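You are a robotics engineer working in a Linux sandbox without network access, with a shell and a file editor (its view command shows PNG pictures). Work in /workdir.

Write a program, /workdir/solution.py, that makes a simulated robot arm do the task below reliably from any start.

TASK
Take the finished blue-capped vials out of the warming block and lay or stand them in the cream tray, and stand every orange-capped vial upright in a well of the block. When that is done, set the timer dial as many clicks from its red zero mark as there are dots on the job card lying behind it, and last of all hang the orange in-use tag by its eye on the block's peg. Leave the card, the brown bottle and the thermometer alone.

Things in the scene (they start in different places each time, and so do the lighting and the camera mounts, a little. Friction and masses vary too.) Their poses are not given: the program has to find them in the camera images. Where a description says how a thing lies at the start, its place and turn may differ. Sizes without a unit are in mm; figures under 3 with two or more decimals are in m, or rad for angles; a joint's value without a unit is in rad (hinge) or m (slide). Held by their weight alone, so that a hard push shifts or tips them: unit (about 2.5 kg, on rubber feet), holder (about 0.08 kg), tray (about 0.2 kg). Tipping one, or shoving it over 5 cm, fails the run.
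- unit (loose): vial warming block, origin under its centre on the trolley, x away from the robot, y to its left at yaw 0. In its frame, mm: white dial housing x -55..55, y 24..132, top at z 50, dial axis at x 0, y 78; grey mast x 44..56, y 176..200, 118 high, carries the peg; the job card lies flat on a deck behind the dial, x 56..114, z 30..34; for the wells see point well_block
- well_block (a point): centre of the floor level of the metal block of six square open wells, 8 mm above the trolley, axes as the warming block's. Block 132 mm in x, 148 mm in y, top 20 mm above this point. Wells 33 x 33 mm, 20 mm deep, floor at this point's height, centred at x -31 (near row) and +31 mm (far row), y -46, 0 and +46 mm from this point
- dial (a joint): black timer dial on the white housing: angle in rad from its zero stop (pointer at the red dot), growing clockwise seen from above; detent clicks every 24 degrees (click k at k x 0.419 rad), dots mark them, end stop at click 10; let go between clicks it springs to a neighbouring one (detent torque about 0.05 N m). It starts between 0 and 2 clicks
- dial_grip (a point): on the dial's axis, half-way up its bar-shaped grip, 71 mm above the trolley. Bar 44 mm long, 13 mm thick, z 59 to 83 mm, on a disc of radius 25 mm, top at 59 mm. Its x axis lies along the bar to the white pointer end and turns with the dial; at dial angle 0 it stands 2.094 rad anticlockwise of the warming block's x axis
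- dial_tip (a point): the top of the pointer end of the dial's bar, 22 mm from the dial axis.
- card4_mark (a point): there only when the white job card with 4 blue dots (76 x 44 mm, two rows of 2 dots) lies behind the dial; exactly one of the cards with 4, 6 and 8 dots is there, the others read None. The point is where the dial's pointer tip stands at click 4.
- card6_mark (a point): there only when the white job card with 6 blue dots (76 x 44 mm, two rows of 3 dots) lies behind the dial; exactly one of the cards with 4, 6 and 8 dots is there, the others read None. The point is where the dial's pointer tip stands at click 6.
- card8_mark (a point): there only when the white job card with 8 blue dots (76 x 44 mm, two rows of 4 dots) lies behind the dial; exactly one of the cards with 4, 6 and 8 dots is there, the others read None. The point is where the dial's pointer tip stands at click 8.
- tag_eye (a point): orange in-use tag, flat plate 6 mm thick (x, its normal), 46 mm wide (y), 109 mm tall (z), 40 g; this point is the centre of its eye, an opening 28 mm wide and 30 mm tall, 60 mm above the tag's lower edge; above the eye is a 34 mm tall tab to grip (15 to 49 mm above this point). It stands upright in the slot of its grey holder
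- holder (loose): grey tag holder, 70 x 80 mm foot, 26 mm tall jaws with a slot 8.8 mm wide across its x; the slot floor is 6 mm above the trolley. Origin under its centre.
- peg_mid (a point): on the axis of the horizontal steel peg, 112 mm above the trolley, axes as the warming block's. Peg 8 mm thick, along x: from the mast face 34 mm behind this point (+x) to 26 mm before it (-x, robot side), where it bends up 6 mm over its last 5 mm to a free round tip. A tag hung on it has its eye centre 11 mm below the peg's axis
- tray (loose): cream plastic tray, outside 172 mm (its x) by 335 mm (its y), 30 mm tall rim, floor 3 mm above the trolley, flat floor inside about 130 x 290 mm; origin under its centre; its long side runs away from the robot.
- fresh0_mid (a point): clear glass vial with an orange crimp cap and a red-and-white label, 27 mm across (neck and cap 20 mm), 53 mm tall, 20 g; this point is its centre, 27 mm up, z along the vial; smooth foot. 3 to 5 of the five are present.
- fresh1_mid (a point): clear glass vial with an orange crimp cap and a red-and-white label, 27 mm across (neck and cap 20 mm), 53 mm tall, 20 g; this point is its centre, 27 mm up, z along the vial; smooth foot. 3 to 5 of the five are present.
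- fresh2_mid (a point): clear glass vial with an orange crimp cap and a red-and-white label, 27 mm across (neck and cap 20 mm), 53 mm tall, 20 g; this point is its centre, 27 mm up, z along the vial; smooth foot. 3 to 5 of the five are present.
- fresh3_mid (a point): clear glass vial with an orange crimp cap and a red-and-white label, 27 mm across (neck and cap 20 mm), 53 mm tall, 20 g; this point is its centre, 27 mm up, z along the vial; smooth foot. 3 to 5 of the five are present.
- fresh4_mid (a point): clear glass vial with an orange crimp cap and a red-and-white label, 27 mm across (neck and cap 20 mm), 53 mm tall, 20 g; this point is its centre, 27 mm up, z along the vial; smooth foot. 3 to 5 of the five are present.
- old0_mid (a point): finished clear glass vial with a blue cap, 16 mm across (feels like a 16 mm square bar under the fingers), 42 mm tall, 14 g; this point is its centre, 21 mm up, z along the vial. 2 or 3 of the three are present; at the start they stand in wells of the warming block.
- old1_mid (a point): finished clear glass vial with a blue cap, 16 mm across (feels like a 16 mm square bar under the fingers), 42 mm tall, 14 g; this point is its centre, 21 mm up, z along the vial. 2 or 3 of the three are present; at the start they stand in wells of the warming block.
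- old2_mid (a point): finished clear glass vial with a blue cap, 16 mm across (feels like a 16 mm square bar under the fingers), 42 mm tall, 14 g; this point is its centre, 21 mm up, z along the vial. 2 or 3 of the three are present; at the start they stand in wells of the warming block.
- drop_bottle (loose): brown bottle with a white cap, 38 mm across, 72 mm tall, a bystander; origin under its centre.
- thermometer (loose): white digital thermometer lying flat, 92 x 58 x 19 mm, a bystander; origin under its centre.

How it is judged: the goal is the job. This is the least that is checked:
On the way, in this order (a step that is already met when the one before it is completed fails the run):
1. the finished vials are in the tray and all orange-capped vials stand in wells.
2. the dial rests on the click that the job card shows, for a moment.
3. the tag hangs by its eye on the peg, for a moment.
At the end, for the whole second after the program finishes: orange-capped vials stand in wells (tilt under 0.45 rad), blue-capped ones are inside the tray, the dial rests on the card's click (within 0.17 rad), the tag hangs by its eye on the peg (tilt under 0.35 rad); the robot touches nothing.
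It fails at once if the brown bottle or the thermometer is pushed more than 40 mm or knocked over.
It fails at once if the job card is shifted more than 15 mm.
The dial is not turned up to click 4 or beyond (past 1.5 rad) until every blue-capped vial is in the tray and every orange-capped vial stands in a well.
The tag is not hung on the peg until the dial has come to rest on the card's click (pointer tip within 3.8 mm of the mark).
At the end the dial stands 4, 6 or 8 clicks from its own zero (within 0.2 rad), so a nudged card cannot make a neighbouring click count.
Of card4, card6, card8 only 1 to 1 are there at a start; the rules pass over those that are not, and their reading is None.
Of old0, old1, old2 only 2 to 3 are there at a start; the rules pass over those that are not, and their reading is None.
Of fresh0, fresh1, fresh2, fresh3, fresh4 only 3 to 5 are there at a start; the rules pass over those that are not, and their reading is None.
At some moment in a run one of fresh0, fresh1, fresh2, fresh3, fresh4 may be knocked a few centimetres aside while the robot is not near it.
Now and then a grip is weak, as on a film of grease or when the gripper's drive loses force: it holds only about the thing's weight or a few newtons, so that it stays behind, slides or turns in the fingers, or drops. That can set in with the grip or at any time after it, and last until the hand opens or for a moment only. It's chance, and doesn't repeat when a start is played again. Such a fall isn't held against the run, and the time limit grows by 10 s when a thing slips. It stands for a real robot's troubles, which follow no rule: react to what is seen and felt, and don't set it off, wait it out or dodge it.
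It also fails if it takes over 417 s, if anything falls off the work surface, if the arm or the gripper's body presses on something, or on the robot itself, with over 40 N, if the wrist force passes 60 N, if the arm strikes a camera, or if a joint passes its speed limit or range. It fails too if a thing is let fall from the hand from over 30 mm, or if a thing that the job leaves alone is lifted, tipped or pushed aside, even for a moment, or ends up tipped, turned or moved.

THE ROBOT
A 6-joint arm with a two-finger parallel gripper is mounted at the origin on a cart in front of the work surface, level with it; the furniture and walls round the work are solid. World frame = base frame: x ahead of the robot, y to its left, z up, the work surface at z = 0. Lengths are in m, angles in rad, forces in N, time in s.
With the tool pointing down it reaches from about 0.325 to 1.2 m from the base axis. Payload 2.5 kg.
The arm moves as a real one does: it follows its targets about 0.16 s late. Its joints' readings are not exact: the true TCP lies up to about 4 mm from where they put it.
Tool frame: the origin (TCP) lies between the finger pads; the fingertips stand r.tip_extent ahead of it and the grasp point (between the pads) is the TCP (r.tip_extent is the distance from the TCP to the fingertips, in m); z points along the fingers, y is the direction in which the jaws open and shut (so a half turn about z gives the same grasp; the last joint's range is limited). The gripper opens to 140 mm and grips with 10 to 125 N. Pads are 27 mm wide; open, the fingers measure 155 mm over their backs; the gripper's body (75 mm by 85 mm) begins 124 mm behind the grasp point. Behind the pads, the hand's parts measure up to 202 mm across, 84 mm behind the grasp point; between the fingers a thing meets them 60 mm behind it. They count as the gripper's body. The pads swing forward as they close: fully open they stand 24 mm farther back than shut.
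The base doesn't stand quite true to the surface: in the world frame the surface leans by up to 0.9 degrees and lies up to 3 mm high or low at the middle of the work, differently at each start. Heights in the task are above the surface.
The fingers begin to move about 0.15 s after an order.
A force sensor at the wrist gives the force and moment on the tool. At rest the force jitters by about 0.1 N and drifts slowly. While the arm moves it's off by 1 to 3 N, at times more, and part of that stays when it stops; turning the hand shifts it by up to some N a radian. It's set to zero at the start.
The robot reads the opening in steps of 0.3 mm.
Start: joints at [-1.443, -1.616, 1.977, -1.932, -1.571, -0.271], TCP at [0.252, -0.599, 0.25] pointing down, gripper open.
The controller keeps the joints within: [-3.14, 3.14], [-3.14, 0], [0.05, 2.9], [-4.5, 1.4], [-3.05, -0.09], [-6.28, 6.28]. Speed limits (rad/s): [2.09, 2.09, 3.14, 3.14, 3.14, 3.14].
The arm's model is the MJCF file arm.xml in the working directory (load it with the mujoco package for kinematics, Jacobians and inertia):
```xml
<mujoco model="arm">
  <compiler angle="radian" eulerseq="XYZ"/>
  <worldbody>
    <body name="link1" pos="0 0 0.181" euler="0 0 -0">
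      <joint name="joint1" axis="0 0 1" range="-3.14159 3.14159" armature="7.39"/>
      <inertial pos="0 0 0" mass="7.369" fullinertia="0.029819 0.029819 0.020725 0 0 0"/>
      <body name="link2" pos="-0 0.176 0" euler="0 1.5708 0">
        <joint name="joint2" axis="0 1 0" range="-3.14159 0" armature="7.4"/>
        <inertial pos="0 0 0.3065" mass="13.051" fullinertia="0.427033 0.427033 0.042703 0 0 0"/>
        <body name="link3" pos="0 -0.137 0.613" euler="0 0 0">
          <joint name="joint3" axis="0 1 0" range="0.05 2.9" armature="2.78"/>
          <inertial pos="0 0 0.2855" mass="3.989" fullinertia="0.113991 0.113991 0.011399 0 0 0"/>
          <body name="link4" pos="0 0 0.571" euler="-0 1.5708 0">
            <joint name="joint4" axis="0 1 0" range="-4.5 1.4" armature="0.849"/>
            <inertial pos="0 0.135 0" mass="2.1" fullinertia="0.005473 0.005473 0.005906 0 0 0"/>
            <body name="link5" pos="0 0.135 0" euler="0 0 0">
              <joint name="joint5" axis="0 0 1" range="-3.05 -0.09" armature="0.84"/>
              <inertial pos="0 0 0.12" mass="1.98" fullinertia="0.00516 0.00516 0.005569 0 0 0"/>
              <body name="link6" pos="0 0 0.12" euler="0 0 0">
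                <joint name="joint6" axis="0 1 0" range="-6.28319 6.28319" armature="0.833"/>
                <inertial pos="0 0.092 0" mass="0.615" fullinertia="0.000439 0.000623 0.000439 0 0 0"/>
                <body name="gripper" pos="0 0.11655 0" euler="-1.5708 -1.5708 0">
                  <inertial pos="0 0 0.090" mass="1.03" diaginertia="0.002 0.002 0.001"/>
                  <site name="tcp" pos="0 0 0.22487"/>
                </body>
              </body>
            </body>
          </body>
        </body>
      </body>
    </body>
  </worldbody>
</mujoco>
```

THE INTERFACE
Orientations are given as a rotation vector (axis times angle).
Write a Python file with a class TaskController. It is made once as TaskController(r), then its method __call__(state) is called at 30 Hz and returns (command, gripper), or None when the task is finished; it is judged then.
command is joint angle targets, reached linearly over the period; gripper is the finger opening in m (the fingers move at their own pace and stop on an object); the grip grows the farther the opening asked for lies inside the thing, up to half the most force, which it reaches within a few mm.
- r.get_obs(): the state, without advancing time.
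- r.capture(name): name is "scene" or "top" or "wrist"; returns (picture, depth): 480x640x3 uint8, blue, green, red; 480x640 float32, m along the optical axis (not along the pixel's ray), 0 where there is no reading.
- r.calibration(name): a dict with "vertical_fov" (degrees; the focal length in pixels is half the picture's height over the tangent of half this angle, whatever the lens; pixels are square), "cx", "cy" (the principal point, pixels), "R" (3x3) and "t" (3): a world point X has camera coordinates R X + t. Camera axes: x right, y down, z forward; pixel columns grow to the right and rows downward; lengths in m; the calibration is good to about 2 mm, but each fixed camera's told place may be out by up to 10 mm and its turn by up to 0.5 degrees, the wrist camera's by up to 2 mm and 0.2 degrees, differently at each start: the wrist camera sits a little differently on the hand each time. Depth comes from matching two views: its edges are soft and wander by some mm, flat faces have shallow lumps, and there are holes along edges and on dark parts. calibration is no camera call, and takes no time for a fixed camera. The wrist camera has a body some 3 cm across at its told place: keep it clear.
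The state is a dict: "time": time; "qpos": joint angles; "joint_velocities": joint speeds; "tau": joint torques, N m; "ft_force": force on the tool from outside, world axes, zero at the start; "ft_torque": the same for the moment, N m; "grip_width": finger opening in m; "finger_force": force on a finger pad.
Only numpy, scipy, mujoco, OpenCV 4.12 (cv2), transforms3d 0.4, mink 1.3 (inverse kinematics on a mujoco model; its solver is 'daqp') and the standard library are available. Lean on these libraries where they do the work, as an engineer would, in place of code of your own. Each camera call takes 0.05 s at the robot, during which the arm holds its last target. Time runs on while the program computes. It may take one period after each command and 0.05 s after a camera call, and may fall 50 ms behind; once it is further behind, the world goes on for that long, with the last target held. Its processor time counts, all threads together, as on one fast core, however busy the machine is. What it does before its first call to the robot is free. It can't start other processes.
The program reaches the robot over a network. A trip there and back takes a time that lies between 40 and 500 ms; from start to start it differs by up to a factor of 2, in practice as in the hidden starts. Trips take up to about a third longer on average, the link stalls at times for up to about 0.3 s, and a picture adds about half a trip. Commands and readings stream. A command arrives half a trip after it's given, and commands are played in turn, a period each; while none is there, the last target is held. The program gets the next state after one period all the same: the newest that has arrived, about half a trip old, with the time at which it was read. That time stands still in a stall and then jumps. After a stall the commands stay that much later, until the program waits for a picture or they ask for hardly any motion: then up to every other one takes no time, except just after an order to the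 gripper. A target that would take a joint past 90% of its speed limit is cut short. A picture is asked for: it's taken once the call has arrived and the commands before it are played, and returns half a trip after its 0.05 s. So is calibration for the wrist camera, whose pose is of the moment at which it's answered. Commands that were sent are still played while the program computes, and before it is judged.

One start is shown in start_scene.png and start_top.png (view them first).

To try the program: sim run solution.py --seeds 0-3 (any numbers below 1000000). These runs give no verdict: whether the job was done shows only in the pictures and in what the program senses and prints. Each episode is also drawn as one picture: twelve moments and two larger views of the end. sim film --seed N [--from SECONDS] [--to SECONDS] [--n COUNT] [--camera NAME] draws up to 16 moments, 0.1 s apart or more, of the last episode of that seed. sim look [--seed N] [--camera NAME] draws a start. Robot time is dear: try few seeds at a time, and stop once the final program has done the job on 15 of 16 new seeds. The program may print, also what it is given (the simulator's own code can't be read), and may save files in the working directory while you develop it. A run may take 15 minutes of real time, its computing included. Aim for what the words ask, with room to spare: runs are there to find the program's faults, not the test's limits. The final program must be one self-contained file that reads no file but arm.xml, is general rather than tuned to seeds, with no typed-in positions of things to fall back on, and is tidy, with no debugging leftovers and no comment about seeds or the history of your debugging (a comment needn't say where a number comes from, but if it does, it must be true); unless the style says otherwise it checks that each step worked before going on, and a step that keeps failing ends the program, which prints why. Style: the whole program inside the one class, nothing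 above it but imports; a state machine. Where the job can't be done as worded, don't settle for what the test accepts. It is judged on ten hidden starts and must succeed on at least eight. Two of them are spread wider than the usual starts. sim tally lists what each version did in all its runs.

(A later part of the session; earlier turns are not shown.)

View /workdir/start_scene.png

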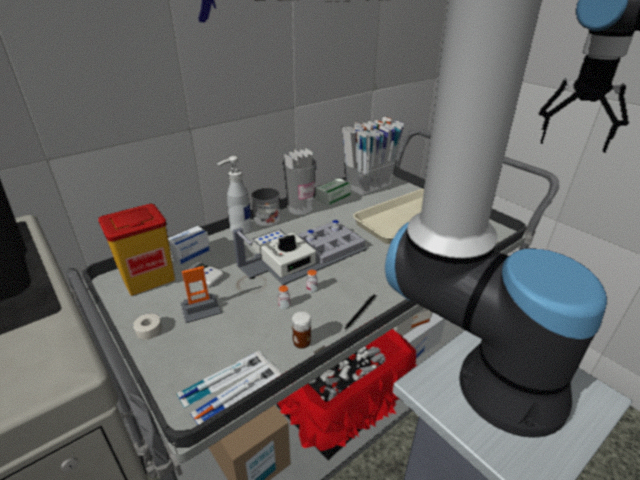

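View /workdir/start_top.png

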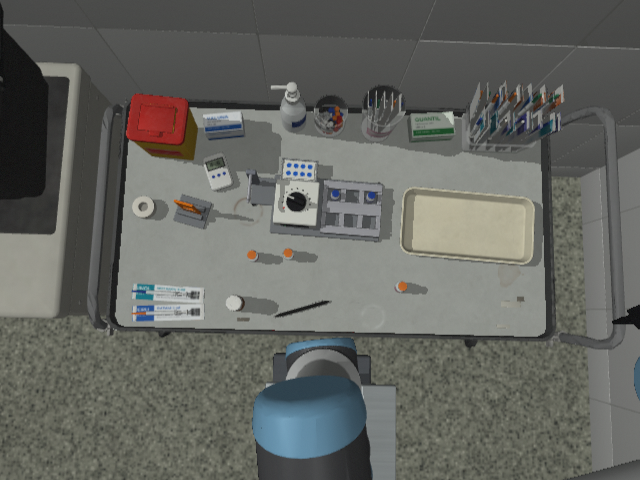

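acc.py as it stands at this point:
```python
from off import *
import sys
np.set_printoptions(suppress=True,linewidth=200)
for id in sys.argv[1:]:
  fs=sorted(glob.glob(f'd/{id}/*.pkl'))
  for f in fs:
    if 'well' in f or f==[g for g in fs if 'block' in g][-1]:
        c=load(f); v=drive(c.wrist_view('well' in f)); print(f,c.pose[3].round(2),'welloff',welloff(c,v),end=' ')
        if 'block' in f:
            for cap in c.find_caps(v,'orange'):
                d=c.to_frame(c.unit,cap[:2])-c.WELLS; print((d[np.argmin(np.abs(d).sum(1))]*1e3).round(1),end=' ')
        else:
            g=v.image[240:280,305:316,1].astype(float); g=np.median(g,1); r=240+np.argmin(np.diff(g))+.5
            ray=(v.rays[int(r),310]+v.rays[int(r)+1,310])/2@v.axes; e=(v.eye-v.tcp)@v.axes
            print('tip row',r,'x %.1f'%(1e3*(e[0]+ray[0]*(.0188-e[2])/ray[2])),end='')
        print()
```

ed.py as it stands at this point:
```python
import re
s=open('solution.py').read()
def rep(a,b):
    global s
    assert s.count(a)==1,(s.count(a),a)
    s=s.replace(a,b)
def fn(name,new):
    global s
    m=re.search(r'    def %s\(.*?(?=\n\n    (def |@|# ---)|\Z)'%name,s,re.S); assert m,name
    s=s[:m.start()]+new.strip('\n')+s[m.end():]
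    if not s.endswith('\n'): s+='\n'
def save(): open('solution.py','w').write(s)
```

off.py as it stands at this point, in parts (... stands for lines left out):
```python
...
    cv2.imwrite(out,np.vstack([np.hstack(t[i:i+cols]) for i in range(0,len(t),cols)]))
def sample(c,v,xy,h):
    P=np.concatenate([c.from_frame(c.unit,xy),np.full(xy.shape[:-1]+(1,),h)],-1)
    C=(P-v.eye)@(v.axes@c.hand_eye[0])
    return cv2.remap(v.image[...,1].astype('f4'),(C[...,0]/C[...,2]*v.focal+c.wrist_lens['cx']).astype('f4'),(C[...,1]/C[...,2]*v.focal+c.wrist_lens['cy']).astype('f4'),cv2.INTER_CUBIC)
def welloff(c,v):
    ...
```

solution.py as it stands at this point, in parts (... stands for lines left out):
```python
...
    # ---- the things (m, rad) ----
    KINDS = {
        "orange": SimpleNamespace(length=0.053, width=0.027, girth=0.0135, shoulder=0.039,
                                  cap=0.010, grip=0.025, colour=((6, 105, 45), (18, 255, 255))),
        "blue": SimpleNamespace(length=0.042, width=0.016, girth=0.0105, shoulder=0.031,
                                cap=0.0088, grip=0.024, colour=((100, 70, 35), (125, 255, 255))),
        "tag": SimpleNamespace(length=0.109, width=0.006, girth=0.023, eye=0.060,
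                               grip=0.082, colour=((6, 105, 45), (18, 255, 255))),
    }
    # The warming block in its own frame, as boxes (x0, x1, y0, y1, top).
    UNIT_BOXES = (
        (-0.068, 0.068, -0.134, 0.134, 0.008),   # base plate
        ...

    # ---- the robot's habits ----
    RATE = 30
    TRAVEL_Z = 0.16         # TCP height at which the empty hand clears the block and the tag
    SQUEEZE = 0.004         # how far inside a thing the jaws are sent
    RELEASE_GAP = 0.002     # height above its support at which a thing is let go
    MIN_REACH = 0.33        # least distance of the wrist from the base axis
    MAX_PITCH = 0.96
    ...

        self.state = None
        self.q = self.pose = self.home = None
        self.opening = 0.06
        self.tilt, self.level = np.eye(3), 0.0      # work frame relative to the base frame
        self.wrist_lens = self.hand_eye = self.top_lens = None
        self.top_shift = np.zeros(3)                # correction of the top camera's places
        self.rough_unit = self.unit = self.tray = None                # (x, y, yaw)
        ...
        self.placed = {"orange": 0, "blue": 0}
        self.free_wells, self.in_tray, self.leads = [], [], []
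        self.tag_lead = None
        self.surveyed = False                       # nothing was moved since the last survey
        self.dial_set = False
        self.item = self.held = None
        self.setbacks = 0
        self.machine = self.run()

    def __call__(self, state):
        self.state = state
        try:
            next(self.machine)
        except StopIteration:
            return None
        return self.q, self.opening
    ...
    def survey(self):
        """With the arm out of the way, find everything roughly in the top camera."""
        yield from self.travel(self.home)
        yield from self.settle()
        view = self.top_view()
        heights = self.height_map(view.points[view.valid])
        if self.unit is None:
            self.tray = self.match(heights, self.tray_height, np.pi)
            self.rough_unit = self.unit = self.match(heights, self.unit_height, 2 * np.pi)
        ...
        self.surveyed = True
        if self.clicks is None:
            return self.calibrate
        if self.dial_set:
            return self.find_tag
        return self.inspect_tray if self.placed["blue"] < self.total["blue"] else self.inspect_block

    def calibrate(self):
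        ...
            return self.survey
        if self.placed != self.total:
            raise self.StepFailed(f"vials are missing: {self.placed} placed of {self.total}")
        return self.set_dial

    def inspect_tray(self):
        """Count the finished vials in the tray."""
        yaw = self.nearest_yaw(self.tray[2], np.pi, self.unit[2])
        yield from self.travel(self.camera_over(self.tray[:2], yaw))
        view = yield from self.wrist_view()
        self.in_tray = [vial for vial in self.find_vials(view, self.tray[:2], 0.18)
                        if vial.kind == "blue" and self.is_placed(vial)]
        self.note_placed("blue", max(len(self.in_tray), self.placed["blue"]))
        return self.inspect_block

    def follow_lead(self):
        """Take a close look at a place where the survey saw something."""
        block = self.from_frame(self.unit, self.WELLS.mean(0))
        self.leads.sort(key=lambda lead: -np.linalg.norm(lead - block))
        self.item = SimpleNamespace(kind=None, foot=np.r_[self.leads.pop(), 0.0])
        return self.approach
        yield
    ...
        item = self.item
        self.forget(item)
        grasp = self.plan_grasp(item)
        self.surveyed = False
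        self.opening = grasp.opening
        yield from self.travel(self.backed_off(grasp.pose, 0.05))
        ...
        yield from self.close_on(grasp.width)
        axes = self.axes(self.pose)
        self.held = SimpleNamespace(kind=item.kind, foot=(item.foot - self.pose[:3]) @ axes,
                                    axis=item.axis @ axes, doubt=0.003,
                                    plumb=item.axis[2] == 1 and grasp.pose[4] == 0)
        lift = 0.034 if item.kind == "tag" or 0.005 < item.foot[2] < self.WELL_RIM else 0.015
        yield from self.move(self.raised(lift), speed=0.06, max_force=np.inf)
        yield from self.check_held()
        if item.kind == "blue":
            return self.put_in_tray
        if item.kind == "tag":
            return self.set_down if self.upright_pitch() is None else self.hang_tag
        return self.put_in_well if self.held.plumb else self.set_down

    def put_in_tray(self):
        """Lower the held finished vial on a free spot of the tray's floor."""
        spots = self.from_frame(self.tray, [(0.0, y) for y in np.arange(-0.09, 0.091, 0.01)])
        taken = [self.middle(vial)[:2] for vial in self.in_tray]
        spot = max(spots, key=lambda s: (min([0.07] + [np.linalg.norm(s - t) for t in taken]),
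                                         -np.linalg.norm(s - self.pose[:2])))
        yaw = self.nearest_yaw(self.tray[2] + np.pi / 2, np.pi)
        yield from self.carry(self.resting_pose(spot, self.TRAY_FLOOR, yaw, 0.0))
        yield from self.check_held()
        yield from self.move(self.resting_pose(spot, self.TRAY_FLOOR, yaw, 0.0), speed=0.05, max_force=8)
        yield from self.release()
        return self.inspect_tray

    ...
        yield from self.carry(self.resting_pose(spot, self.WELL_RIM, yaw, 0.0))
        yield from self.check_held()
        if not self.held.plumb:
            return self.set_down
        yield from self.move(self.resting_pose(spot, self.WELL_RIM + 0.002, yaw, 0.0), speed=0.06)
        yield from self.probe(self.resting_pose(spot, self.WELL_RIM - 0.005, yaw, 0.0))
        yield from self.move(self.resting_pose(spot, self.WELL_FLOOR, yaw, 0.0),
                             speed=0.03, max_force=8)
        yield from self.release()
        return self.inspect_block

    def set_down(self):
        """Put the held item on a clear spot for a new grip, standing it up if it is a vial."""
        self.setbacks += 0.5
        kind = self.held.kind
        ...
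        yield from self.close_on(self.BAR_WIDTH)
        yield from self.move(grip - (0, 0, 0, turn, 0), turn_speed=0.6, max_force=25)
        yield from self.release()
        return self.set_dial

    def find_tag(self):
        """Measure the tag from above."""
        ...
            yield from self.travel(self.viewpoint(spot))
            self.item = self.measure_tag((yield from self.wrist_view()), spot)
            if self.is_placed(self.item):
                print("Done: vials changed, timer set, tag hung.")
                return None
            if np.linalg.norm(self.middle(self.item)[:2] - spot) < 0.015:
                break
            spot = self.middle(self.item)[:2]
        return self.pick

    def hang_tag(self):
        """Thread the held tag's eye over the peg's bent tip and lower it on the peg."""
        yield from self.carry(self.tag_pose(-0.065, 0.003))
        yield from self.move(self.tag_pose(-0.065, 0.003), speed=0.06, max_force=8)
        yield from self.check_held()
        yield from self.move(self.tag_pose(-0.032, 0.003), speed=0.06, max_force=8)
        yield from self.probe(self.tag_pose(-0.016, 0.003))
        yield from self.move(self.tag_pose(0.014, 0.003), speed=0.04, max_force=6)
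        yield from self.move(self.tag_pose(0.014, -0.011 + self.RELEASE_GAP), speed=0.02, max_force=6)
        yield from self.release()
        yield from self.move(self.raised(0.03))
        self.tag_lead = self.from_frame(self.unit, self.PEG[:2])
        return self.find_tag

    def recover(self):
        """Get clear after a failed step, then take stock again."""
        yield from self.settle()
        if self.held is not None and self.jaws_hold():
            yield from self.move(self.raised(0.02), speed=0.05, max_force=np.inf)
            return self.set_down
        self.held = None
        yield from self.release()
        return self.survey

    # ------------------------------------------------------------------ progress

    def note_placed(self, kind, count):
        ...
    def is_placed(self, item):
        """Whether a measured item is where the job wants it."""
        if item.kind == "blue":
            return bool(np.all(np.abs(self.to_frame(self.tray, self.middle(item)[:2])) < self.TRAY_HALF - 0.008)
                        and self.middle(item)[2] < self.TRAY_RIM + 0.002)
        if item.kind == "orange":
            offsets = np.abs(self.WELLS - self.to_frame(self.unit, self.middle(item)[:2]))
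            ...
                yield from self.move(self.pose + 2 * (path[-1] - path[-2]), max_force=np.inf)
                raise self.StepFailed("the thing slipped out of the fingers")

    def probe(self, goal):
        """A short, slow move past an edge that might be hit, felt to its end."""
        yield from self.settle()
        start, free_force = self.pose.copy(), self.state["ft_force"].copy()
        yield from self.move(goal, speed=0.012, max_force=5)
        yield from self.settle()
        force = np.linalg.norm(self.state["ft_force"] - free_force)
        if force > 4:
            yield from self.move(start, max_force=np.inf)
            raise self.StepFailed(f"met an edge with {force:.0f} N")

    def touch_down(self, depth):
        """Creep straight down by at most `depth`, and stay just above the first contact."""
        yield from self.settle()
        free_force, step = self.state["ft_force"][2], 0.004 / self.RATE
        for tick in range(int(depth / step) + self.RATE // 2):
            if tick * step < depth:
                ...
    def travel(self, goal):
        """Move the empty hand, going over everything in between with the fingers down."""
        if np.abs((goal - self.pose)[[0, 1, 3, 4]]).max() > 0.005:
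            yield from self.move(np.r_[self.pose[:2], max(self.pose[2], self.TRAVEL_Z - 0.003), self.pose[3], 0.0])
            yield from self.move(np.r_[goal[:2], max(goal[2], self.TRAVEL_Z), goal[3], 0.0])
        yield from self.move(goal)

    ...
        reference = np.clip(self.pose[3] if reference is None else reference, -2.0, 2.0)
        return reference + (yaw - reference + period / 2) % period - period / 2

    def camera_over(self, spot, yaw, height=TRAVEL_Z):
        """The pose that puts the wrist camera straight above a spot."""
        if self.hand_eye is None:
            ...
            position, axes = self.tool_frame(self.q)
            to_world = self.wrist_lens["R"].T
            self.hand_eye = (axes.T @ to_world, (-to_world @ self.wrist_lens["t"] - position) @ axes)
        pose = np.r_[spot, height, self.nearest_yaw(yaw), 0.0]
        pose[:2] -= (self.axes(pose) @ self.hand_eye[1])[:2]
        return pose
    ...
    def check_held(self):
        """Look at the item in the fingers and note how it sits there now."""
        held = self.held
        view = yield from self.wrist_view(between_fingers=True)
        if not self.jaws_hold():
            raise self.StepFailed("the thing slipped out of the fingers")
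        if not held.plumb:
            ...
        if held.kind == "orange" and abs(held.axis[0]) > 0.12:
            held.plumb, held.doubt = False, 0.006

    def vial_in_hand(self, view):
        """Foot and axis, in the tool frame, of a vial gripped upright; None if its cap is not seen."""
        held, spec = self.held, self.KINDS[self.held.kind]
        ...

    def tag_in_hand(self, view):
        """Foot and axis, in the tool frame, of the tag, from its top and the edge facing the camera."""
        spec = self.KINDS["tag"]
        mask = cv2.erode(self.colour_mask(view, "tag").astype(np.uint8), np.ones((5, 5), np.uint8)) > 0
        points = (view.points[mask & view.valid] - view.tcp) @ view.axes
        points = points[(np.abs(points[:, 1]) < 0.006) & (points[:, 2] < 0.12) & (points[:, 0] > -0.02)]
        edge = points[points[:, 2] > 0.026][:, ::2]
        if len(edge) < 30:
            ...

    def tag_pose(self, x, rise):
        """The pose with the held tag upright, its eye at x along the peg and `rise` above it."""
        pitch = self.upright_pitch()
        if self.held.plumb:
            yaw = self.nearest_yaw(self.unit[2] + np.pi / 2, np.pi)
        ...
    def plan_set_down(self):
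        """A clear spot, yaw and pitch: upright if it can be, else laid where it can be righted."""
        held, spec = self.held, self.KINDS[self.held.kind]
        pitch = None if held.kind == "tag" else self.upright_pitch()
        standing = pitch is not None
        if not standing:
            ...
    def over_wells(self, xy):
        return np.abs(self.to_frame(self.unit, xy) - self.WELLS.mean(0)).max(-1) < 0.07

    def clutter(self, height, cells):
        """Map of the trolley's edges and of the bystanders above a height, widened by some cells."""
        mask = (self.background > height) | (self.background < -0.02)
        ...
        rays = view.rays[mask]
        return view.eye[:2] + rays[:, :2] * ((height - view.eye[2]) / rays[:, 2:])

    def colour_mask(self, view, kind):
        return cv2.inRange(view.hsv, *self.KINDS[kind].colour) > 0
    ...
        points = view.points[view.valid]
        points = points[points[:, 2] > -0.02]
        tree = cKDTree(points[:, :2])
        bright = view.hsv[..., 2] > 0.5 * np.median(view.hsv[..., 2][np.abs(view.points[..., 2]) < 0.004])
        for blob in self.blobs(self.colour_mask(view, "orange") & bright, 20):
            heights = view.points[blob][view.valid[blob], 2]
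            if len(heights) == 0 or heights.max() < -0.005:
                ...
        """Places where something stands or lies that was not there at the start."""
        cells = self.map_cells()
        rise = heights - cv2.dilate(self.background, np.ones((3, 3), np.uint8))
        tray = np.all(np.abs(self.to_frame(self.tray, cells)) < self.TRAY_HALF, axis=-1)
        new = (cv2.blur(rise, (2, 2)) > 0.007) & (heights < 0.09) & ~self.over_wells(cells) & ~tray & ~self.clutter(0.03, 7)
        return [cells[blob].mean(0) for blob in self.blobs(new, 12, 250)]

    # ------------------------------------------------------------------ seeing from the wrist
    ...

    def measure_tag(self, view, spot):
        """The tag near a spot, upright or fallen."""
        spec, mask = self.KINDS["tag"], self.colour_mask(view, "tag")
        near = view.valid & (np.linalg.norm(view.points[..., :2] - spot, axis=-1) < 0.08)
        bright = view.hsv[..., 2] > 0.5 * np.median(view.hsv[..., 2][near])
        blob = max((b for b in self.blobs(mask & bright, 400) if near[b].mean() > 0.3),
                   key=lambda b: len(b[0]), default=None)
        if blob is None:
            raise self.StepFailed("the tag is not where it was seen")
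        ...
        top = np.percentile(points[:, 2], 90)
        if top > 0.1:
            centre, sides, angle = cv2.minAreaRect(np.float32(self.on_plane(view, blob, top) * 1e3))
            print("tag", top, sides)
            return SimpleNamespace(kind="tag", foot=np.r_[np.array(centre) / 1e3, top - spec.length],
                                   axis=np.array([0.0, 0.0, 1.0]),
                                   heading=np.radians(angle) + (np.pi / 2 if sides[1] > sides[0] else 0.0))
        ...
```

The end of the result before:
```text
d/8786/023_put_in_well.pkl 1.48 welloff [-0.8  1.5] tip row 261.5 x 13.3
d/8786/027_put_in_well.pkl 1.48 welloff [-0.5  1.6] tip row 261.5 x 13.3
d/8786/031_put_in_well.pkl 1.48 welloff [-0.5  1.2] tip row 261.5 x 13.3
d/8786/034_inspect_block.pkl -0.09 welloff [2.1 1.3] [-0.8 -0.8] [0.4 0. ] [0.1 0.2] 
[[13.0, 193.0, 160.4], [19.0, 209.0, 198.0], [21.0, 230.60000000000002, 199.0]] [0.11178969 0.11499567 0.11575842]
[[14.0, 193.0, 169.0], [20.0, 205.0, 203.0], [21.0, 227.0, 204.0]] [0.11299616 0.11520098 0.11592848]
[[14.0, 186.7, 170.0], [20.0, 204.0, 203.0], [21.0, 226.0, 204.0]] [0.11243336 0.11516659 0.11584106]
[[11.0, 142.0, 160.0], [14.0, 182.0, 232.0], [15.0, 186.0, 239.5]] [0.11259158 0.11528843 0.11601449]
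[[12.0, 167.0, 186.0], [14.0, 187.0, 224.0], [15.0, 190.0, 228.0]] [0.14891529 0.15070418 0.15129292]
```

```bash
cd /workdir; cat >> off.py <<'E'
def ortho(c,v,h,x0,x1,y0,y1,s=.0003):
    X,Y=np.meshgrid(np.arange(x1,x0,-s),np.arange(y1,y0,-s),indexing='ij')
    P=np.dstack([c.from_frame(c.unit,np.dstack([X,Y])),np.full(X.shape,h)])
    C=(P-v.eye)@np.linalg.inv(v.axes@c.hand_eye[0]).T
    im=cv2.remap(v.image,(C[...,0]/C[...,2]*v.focal+c.wrist_lens['cx']).astype('f4'),(C[...,1]/C[...,2]*v.focal+c.wrist_lens['cy']).astype('f4'),cv2.INTER_CUBIC)
    for w in c.WELLS: cv2.rectangle(im,(round((y1-w[1]-.0165)/s),round((x1-w[0]-.0165)/s)),(round((y1-w[1]+.0165)/s),round((x1-w[0]+.0165)/s)),(0,0,255),1)
    return im
E
sed -i 's/    C=(P-v.eye)@(v.axes@c.hand_eye\[0\])/    C=(P-v.eye)@np.linalg.inv(v.axes@c.hand_eye[0]).T/' off.py; python acc.py 8786 5959; python - <<'E'
from off import *
o=[]
for f in ['d/8786/014_inspect_block.pkl','d/8786/034_inspect_block.pkl','d/8786/023_put_in_well.pkl','d/8786/031_put_in_well.pkl']:
    c=load(f); v=drive(c.wrist_view('well' in f)); o.append(ortho(c,v,.028,-.07,.07,-.14,.02))
cv2.imwrite('m.png',np.vstack([np.hstack(o[:2]),np.hstack(o[2:])]))
E
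```

View /workdir/m.png

```text
d/8786/023_put_in_well.pkl 1.48 welloff [-0.3 -0.2] tip row 261.5 x 13.3
d/8786/027_put_in_well.pkl 1.48 welloff [ 0.1 -0.2] tip row 261.5 x 13.3
d/8786/031_put_in_well.pkl 1.48 welloff [ 0.1 -0.2] tip row 261.5 x 13.3
d/8786/034_inspect_block.pkl -0.09 welloff [-0.1  0.8] [-0.8 -0.8] [0.4 0. ] [0.1 0.2] 
d/5959/023_inspect_block.pkl -0.02 welloff [-0.2  0.4] [-126.9  126. ] [-142.4   -3. ]
```

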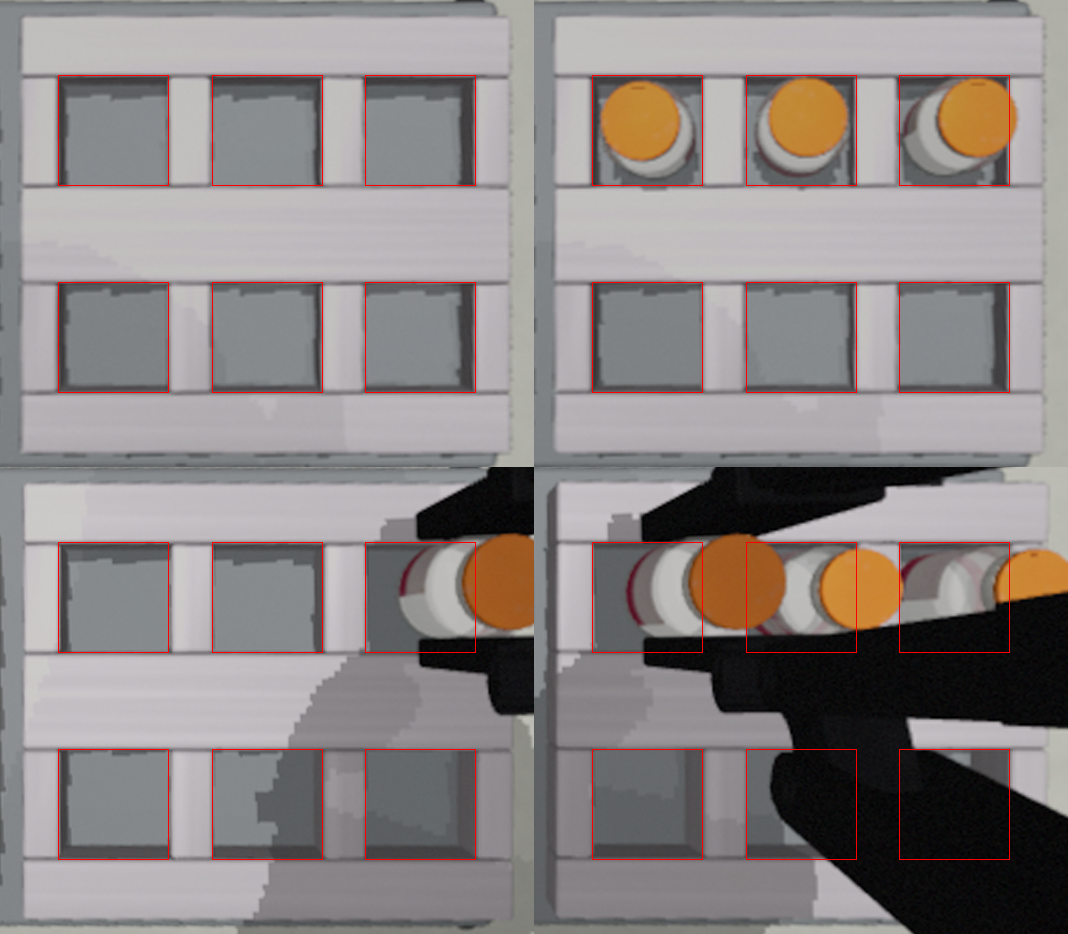

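```bash
cd /workdir; python - <<'E'
import ed
from ed import rep,fn,save
rep("grip=0.025, colour=((6, 105, 45), (18, 255, 255))","grip=0.025")
rep("grip=0.024, colour=((100, 70, 35), (125, 255, 255))","grip=0.024")
rep("grip=0.082, colour=((6, 105, 45), (18, 255, 255))","grip=0.082")
rep('''    # The warming block in its own''','''    # HSV ranges. Glare pales a colour, and strong light turns orange towards yellow.
    COLOURS = {"orange": (((6, 105, 45), (17, 255, 255)), ((18, 130, 120), (25, 255, 255))),
               "blue": (((100, 70, 35), (125, 255, 255)),)}
    # The warming block in its own''')
fn('colour_mask','''
    def colour_mask(self, view, colour):
        return np.any([cv2.inRange(view.hsv, low, high) for low, high in self.COLOURS[colour]], axis=0)

    def vivid_orange(self, view):
        """Orange pixels, without the dull brown of the bottle."""
        trolley = np.median(view.hsv[::4, ::4, 2][np.abs(view.points[::4, ::4, 2]) < 0.004])
        chroma = view.hsv[..., 2] * (view.hsv[..., 1] / np.float32(255))
        return self.colour_mask(view, "orange") & (chroma > 0.42 * trolley)
''')
rep('''        bright = view.hsv[..., 2] > 0.5 * np.median(view.hsv[..., 2][np.abs(view.points[..., 2]) < 0.004])
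        for blob in self.blobs(self.colour_mask(view, "orange") & bright, 20):''','''        for blob in self.blobs(self.vivid_orange(view), 20):''')
rep('''cv2.erode(self.colour_mask(view, "tag")''','''cv2.erode(self.colour_mask(view, "orange")''')
rep('''        spec, mask = self.KINDS["tag"], self.colour_mask(view, "tag")
        near = view.valid & (np.linalg.norm(view.points[..., :2] - spot, axis=-1) < 0.08)
        bright = view.hsv[..., 2] > 0.5 * np.median(view.hsv[..., 2][near])
        blob = max((b for b in self.blobs(mask & bright, 400) if near[b].mean() > 0.3),
''','''        spec = self.KINDS["tag"]
        near = view.valid & (np.linalg.norm(view.points[..., :2] - spot, axis=-1) < 0.08)
        blob = max((b for b in self.blobs(self.vivid_orange(view), 300) if near[b].mean() > 0.4),
''')
rep('''            print("tag", top, sides)
''','''            if min(sides) > 10:     # one face shows too, so go by the top edge alone
                centre, sides, angle = cv2.minAreaRect(np.float32(points[points[:, 2] > top - 0.012, :2] * 1e3))
            print("tag", top, sides)
''')
rep("SQUEEZE = 0.004 ","SQUEEZE = 0.003 ")
rep("RELEASE_GAP = 0.002 ","RELEASE_GAP = 0.003 ")
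rep('''    TRAVEL_Z = 0.16         # TCP height at which the empty hand clears the block and the tag
''','')
rep('''        self.opening = 0.06
''','''        self.opening = 0.06
        self.travel_z = 0.16                        # TCP height at which the empty hand clears the work
''')
rep("height=TRAVEL_Z):","height=None):")
rep("np.r_[spot, height, self.nearest_yaw(yaw), 0.0]","np.r_[spot, height or self.travel_z, self.nearest_yaw(yaw), 0.0]")
ed.s=ed.s.replace("self.TRAVEL_Z","self.travel_z")
rep("self.dial_set = False","self.dial_set = self.tag_hung = False")
rep('''        self.state = state
''','''        self.state = state
        if self.held is not None and state["finger_force"] < self.held.force / 2:
            self.held.faltered = True
''')
rep("axis=item.axis @ axes, doubt=0.003,","axis=item.axis @ axes, doubt=0.002, faltered=False,\n                                    force=max(self.state[\"finger_force\"], 15.0),")
rep('''        lift = 0.034 if item.kind == "tag" or 0.005 < item.foot[2] < self.WELL_RIM else 0.015
''','''        lift = 0.034 if item.kind == "tag" or item.foot[2] > 0.005 else 0.02
''')
rep('''        yield from self.check_held()
        if item.kind == "blue":''','''        if item.kind == "tag" or self.held.faltered:
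            yield from self.check_held()
        if item.kind == "blue":''')
rep('''        yield from self.move(self.resting_pose(spot, self.TRAY_FLOOR, yaw, 0.0), speed=0.05, max_force=8)
''','''        yield from self.move(self.resting_pose(spot, self.TRAY_FLOOR + 0.015, yaw, 0.0), speed=0.08, max_force=8)
        yield from self.recheck_held()
        yield from self.move(self.resting_pose(spot, self.TRAY_FLOOR, yaw, 0.0), speed=0.03, max_force=8)
''')
rep('''        yield from self.move(self.resting_pose(spot, self.WELL_RIM + 0.002, yaw, 0.0), speed=0.06)
        yield from self.probe(self.resting_pose(spot, self.WELL_RIM - 0.005, yaw, 0.0))
        yield from self.move(self.resting_pose(spot, self.WELL_FLOOR, yaw, 0.0),
                             speed=0.03, max_force=8)
''','''        for nudge in ((0, 0), (0, 0.002), (0, -0.002), (0.002, 0), (-0.002, 0)):
            spot = self.from_frame(self.unit, well + nudge)
            yield from self.move(self.resting_pose(spot, self.WELL_RIM, yaw, 0.0), speed=0.05, max_force=8)
            yield from self.recheck_held()
            if (yield from self.probe(self.resting_pose(spot, self.WELL_RIM - 0.005, yaw, 0.0))):
                break
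        else:
            raise self.StepFailed("the vial catches on the well's rim")
        yield from self.recheck_held()
        yield from self.move(self.resting_pose(spot, self.WELL_FLOOR, yaw, 0.0), speed=0.03, max_force=10)
''')
fn('probe','''
    def probe(self, goal):
        """A short, slow move from rest past an edge. If the edge is hit, go back and return False."""
        start, free_force = self.pose.copy(), self.state["ft_force"].copy()
        yield from self.move(goal, speed=0.01, max_force=np.inf)
        yield from self.settle()
        if np.linalg.norm(self.state["ft_force"] - free_force) < 5:
            return True
        yield from self.move(start, max_force=np.inf)
        return False
''')
fn('hang_tag','''
    def hang_tag(self):
        """Thread the held tag's eye over the peg's bent tip and lower it on the peg."""
        before, rise = -0.065, 0.003
        yield from self.carry(self.tag_pose(before, rise))
        yield from self.move(self.tag_pose(before, rise), speed=0.06, max_force=8)
        yield from self.check_held()
        yield from self.move(self.tag_pose(-0.032, rise), speed=0.06, max_force=8)
        try:
            for x in (-0.023, -0.014):
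                yield from self.recheck_held()
                if not (yield from self.probe(self.tag_pose(x, rise))):
                    raise self.StepFailed("the tag catches on the peg")
            yield from self.move(self.tag_pose(0.014, rise), speed=0.04, max_force=8)
        except self.StepFailed:
            if self.held is not None:
                yield from self.move(self.tag_pose(before, rise), speed=0.04, max_force=np.inf)
            raise
        yield from self.settle()
        yield from self.touch_down(rise + 0.011 - 0.001)
        self.travel_z = 0.20
        yield from self.release()
        self.tag_lead = self.from_frame(self.unit, self.PEG[:2])
        return self.find_tag
''')
rep('''        yield from self.settle()
        yield from self.touch_down(rise''','''        yield from self.touch_down(rise''')
rep("0.004 / self.RATE","0.0035 / self.RATE")
rep('''        yield from self.carry(self.tag_pose(before, rise))
''','''        self.travel_z = 0.20
        yield from self.carry(self.tag_pose(before, rise))
''')
rep('''        self.travel_z = 0.20
        yield from self.release()''','''        yield from self.release()''')
rep('''    def vial_in_hand(self''','''    def recheck_held(self):
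        """Come to rest, and look at the item again if the grip has been felt to falter."""
        yield from self.settle()
        if self.held.faltered:
            yield from self.check_held()

    def vial_in_hand(self''')
rep('''        view = yield from self.wrist_view(between_fingers=True)
''','''        yield from self.settle()
        held.faltered = False
        view = yield from self.wrist_view(between_fingers=True)
''')
rep('''                print("Done: vials changed, timer set, tag hung.")
                return None
''','''                self.tag_hung = True
                return self.inspect_block
''')
rep('''        return self.set_dial

    def inspect_tray''','''        if self.tag_hung:
            print("Done: vials changed, timer set, tag hung.")
            return None
        return self.find_tag if self.dial_set else self.set_dial

    def inspect_tray''')
rep("        if self.dial_set:\n            return self.find_tag\n","        if self.dial_set and not self.tag_hung:\n            return self.find_tag\n")
rep('''        self.surveyed = False
        self.opening = grasp''','''        self.surveyed &= item.kind == "tag"
        self.opening = grasp''')
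rep("# nothing was moved since the last survey","# no vial was moved since the last survey")
rep('''            return self.set_down
        self.held = None
''','''            if self.held.kind == "blue":
                return self.put_in_tray
            return self.hang_tag if self.held.kind == "tag" and self.held.plumb else self.set_down
        self.held = None
''')
rep('''        pitch = None if held.kind == "tag" else self.upright_pitch()''','''        pitch = self.upright_pitch()''')
rep('"""Put the held item on a clear spot for a new grip, standing it up if it is a vial."""','"""Put the held item on a clear spot for a new grip, standing it up if the grip allows."""')
rep('''        new = (cv2.blur(rise, (2, 2)) > 0.007) & (heights < 0.09) & ~self.over_wells(cells) & ~tray & ~self.clutter(0.03, 7)
''','''        mast = self.unit_height(self.to_frame(self.unit, cells), 0.012) > 0.1
        new = (cv2.blur(rise, (2, 2)) > 0.007) & (heights < 0.09)
        new &= ~(self.over_wells(cells) | tray | mast | self.clutter(0.03, 7))
''')
fn('inspect_tray','''
    def inspect_tray(self):
        """Count the finished vials in the tray."""
        yield from self.travel(self.camera_over(self.tray[:2], self.nearest_yaw(self.tray[2], np.pi, self.unit[2])))
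        view = yield from self.wrist_view()
        self.in_tray = [self.middle(vial)[:2] for vial in self.find_vials(view, self.tray[:2], 0.18)
                        if vial.kind == "blue" and self.is_placed(vial)]
        # A vial that lies against the tray's wall has no clear outline, but its blue shows.
        for blob in self.blobs(self.colour_mask(view, "blue") & (view.points[..., 2] < self.TRAY_RIM), 25):
            spot = self.on_plane(view, blob, 0.015).mean(0)
            if self.over_tray(spot, 0.008) and all(np.linalg.norm(spot - v) > 0.047 for v in self.in_tray):
                self.in_tray.append(spot)
        self.note_placed("blue", min(max(len(self.in_tray), self.placed["blue"]), self.total["blue"]))
        return self.inspect_block
''')
rep('''        taken = [self.middle(vial)[:2] for vial in self.in_tray]
''','')
rep("for t in taken]","for t in self.in_tray]")
rep('''            return bool(np.all(np.abs(self.to_frame(self.tray, self.middle(item)[:2])) < self.TRAY_HALF - 0.008)
                        and self.middle(item)[2] < self.TRAY_RIM + 0.002)''','''            return bool(self.over_tray(self.middle(item)[:2], 0.008) and self.middle(item)[2] < self.TRAY_RIM + 0.002)''')
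rep('''        tray = np.all(np.abs(self.to_frame(self.tray, cells)) < self.TRAY_HALF, axis=-1)
''','')
rep("| tray | mast","| self.over_tray(cells, 0.0) | mast")
rep('''    def clutter(self''','''    def over_tray(self, xy, inset):
        return np.all(np.abs(self.to_frame(self.tray, xy)) < self.TRAY_HALF - inset, axis=-1)

    def clutter(self''')
save()
E
cat > probe2.py <<'E'
import pickle
class TaskController:
    def __init__(s,r): s.r=r
    def __call__(s,st):
        k=s.r.calibration('top'); pickle.dump((s.r.capture('top'),k),open('d/top_%04d.pk'%(int(abs(k['t'][0])*1e8)%10000),'wb'))
E
sim run probe2.py --seeds 100-123 | tail -1
cat > tops.py <<'E'
from off import *
o=[]
for f in sorted(glob.glob('d/top_*.pk')):
    top=pickle.load(open(f,'rb'))
    c=TaskController(SimpleNamespace(tip_extent=.019,capture=lambda n:top[0],calibration=lambda n:top[1]))
    v=c.top_view(); h=c.height_map(v.points[v.valid]); c.tray=c.match(h,c.tray_height,np.pi); c.unit=c.match(h,c.unit_height,2*np.pi)
    caps,tag=c.orange_things(v); print(f,c.unit.round(3),c.tray.round(3),len(caps),None if tag is None else tag.round(3),'minr %.3f'%min(np.hypot(*x) for x in caps))
    im=top[0][0].copy(); k=top[1]
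    def px(p,z): C=k['R']@np.r_[p,z]+k['t']; return (int(C[0]/C[2]*v.focal+k['cx']),int(C[1]/C[2]*v.focal+k['cy']))
    for p in caps: cv2.circle(im,px(p,.053),9,(0,255,0),1)
    if tag is not None: cv2.circle(im,px(tag,.1),14,(255,0,255),1)
    for fr,(a,b) in ((c.unit,(.068,.134)),(c.tray,c.TRAY_HALF)): cv2.polylines(im,[np.array([px(c.from_frame(fr,q),.02) for q in ((a,b),(a,-b),(-a,-b),(-a,b))])],True,(0,0,255),1)
    o.append(im[70:360,100:580])
cv2.imwrite('m.png',np.vstack([np.hstack(o[i:i+4]) for i in range(0,24,4)]))
E
python tops.py
```

View /workdir/m.png

```text
24 run
d/top_1479.pk [ 0.584 -0.036 -0.102] [ 0.488 -0.368 -0.051] 5 [0.544 0.235] minr 0.417
d/top_2000.pk [ 0.584  0.016 -0.142] [ 0.488 -0.336  0.049] 3 [0.539 0.307] minr 0.437
d/top_2133.pk [ 0.612 -0.008 -0.122] [ 0.528 -0.384  0.029] 4 [0.52  0.379] minr 0.425
d/top_2176.pk [ 0.592 -0.024  0.078] [ 0.528 -0.368  0.009] 3 [0.543 0.301] minr 0.427
d/top_2345.pk [0.6   0.024 0.138] [ 0.544 -0.3   -0.051] 4 [0.548 0.317] minr 0.421
d/top_3432.pk [ 0.608 -0.044  0.098] [ 0.532 -0.376  0.009] 4 [0.53  0.368] minr 0.423
d/top_4100.pk [ 0.624 -0.012 -0.142] [ 0.536 -0.348  0.009] 3 [0.574 0.355] minr 0.442
d/top_4632.pk [ 0.616 -0.024 -0.162] [ 0.516 -0.364 -0.011] 3 [0.528 0.323] minr 0.465
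d/top_4945.pk [ 0.612 -0.04   0.118] [ 0.536 -0.352 -0.011] 5 [0.485 0.381] minr 0.408
d/top_5249.pk [ 0.588 -0.024 -0.042] [ 0.512 -0.356 -0.031] 4 [0.547 0.325] minr 0.433
d/top_5817.pk [0.612 0.    0.038] [ 0.528 -0.376  0.009] 4 [0.513 0.349] minr 0.424
d/top_6108.pk [ 0.588  0.016 -0.162] [ 0.556 -0.376 -0.051] 5 [0.608 0.375] minr 0.441
d/top_6158.pk [ 0.58  -0.024  0.178] [ 0.528 -0.34  -0.031] 3 [0.585 0.372] minr 0.425
d/top_6268.pk [ 0.572 -0.004 -0.122] [ 0.488 -0.348  0.049] 3 [0.555 0.393] minr 0.424
d/top_6807.pk [0.568 0.032 0.098] [ 0.512 -0.364  0.029] 3 [0.476 0.317] minr 0.428
d/top_7289.pk [ 0.568 -0.048 -0.122] [ 0.516 -0.356  0.049] 3 [0.553 0.271] minr 0.425
d/top_7375.pk [ 0.616  0.024 -0.102] [ 0.528 -0.372  0.049] 5 [0.597 0.383] minr 0.430
d/top_7439.pk [ 0.6    0.028 -0.082] [ 0.568 -0.332 -0.051] 3 [0.602 0.396] minr 0.449
d/top_7586.pk [ 0.592 -0.008 -0.142] [ 0.528 -0.384 -0.011] 4 [0.54  0.375] minr 0.422
d/top_7869.pk [ 0.604  0.052 -0.122] [ 0.56  -0.356 -0.071] 5 None minr 0.449
d/top_8426.pk [ 0.58  -0.032  0.018] [ 0.508 -0.384 -0.031] 3 [0.546 0.26 ] minr 0.424
d/top_8598.pk [ 0.612  0.004 -0.002] [ 0.532 -0.344  0.009] 3 [0.581 0.37 ] minr 0.459
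d/top_9157.pk [ 0.6    0.052 -0.042] [ 0.516 -0.364 -0.031] 3 [0.555 0.309] minr 0.462
d/top_9462.pk [ 0.564 -0.056 -0.102] [ 0.508 -0.376  0.069] 5 [0.547 0.379] minr 0.416
```

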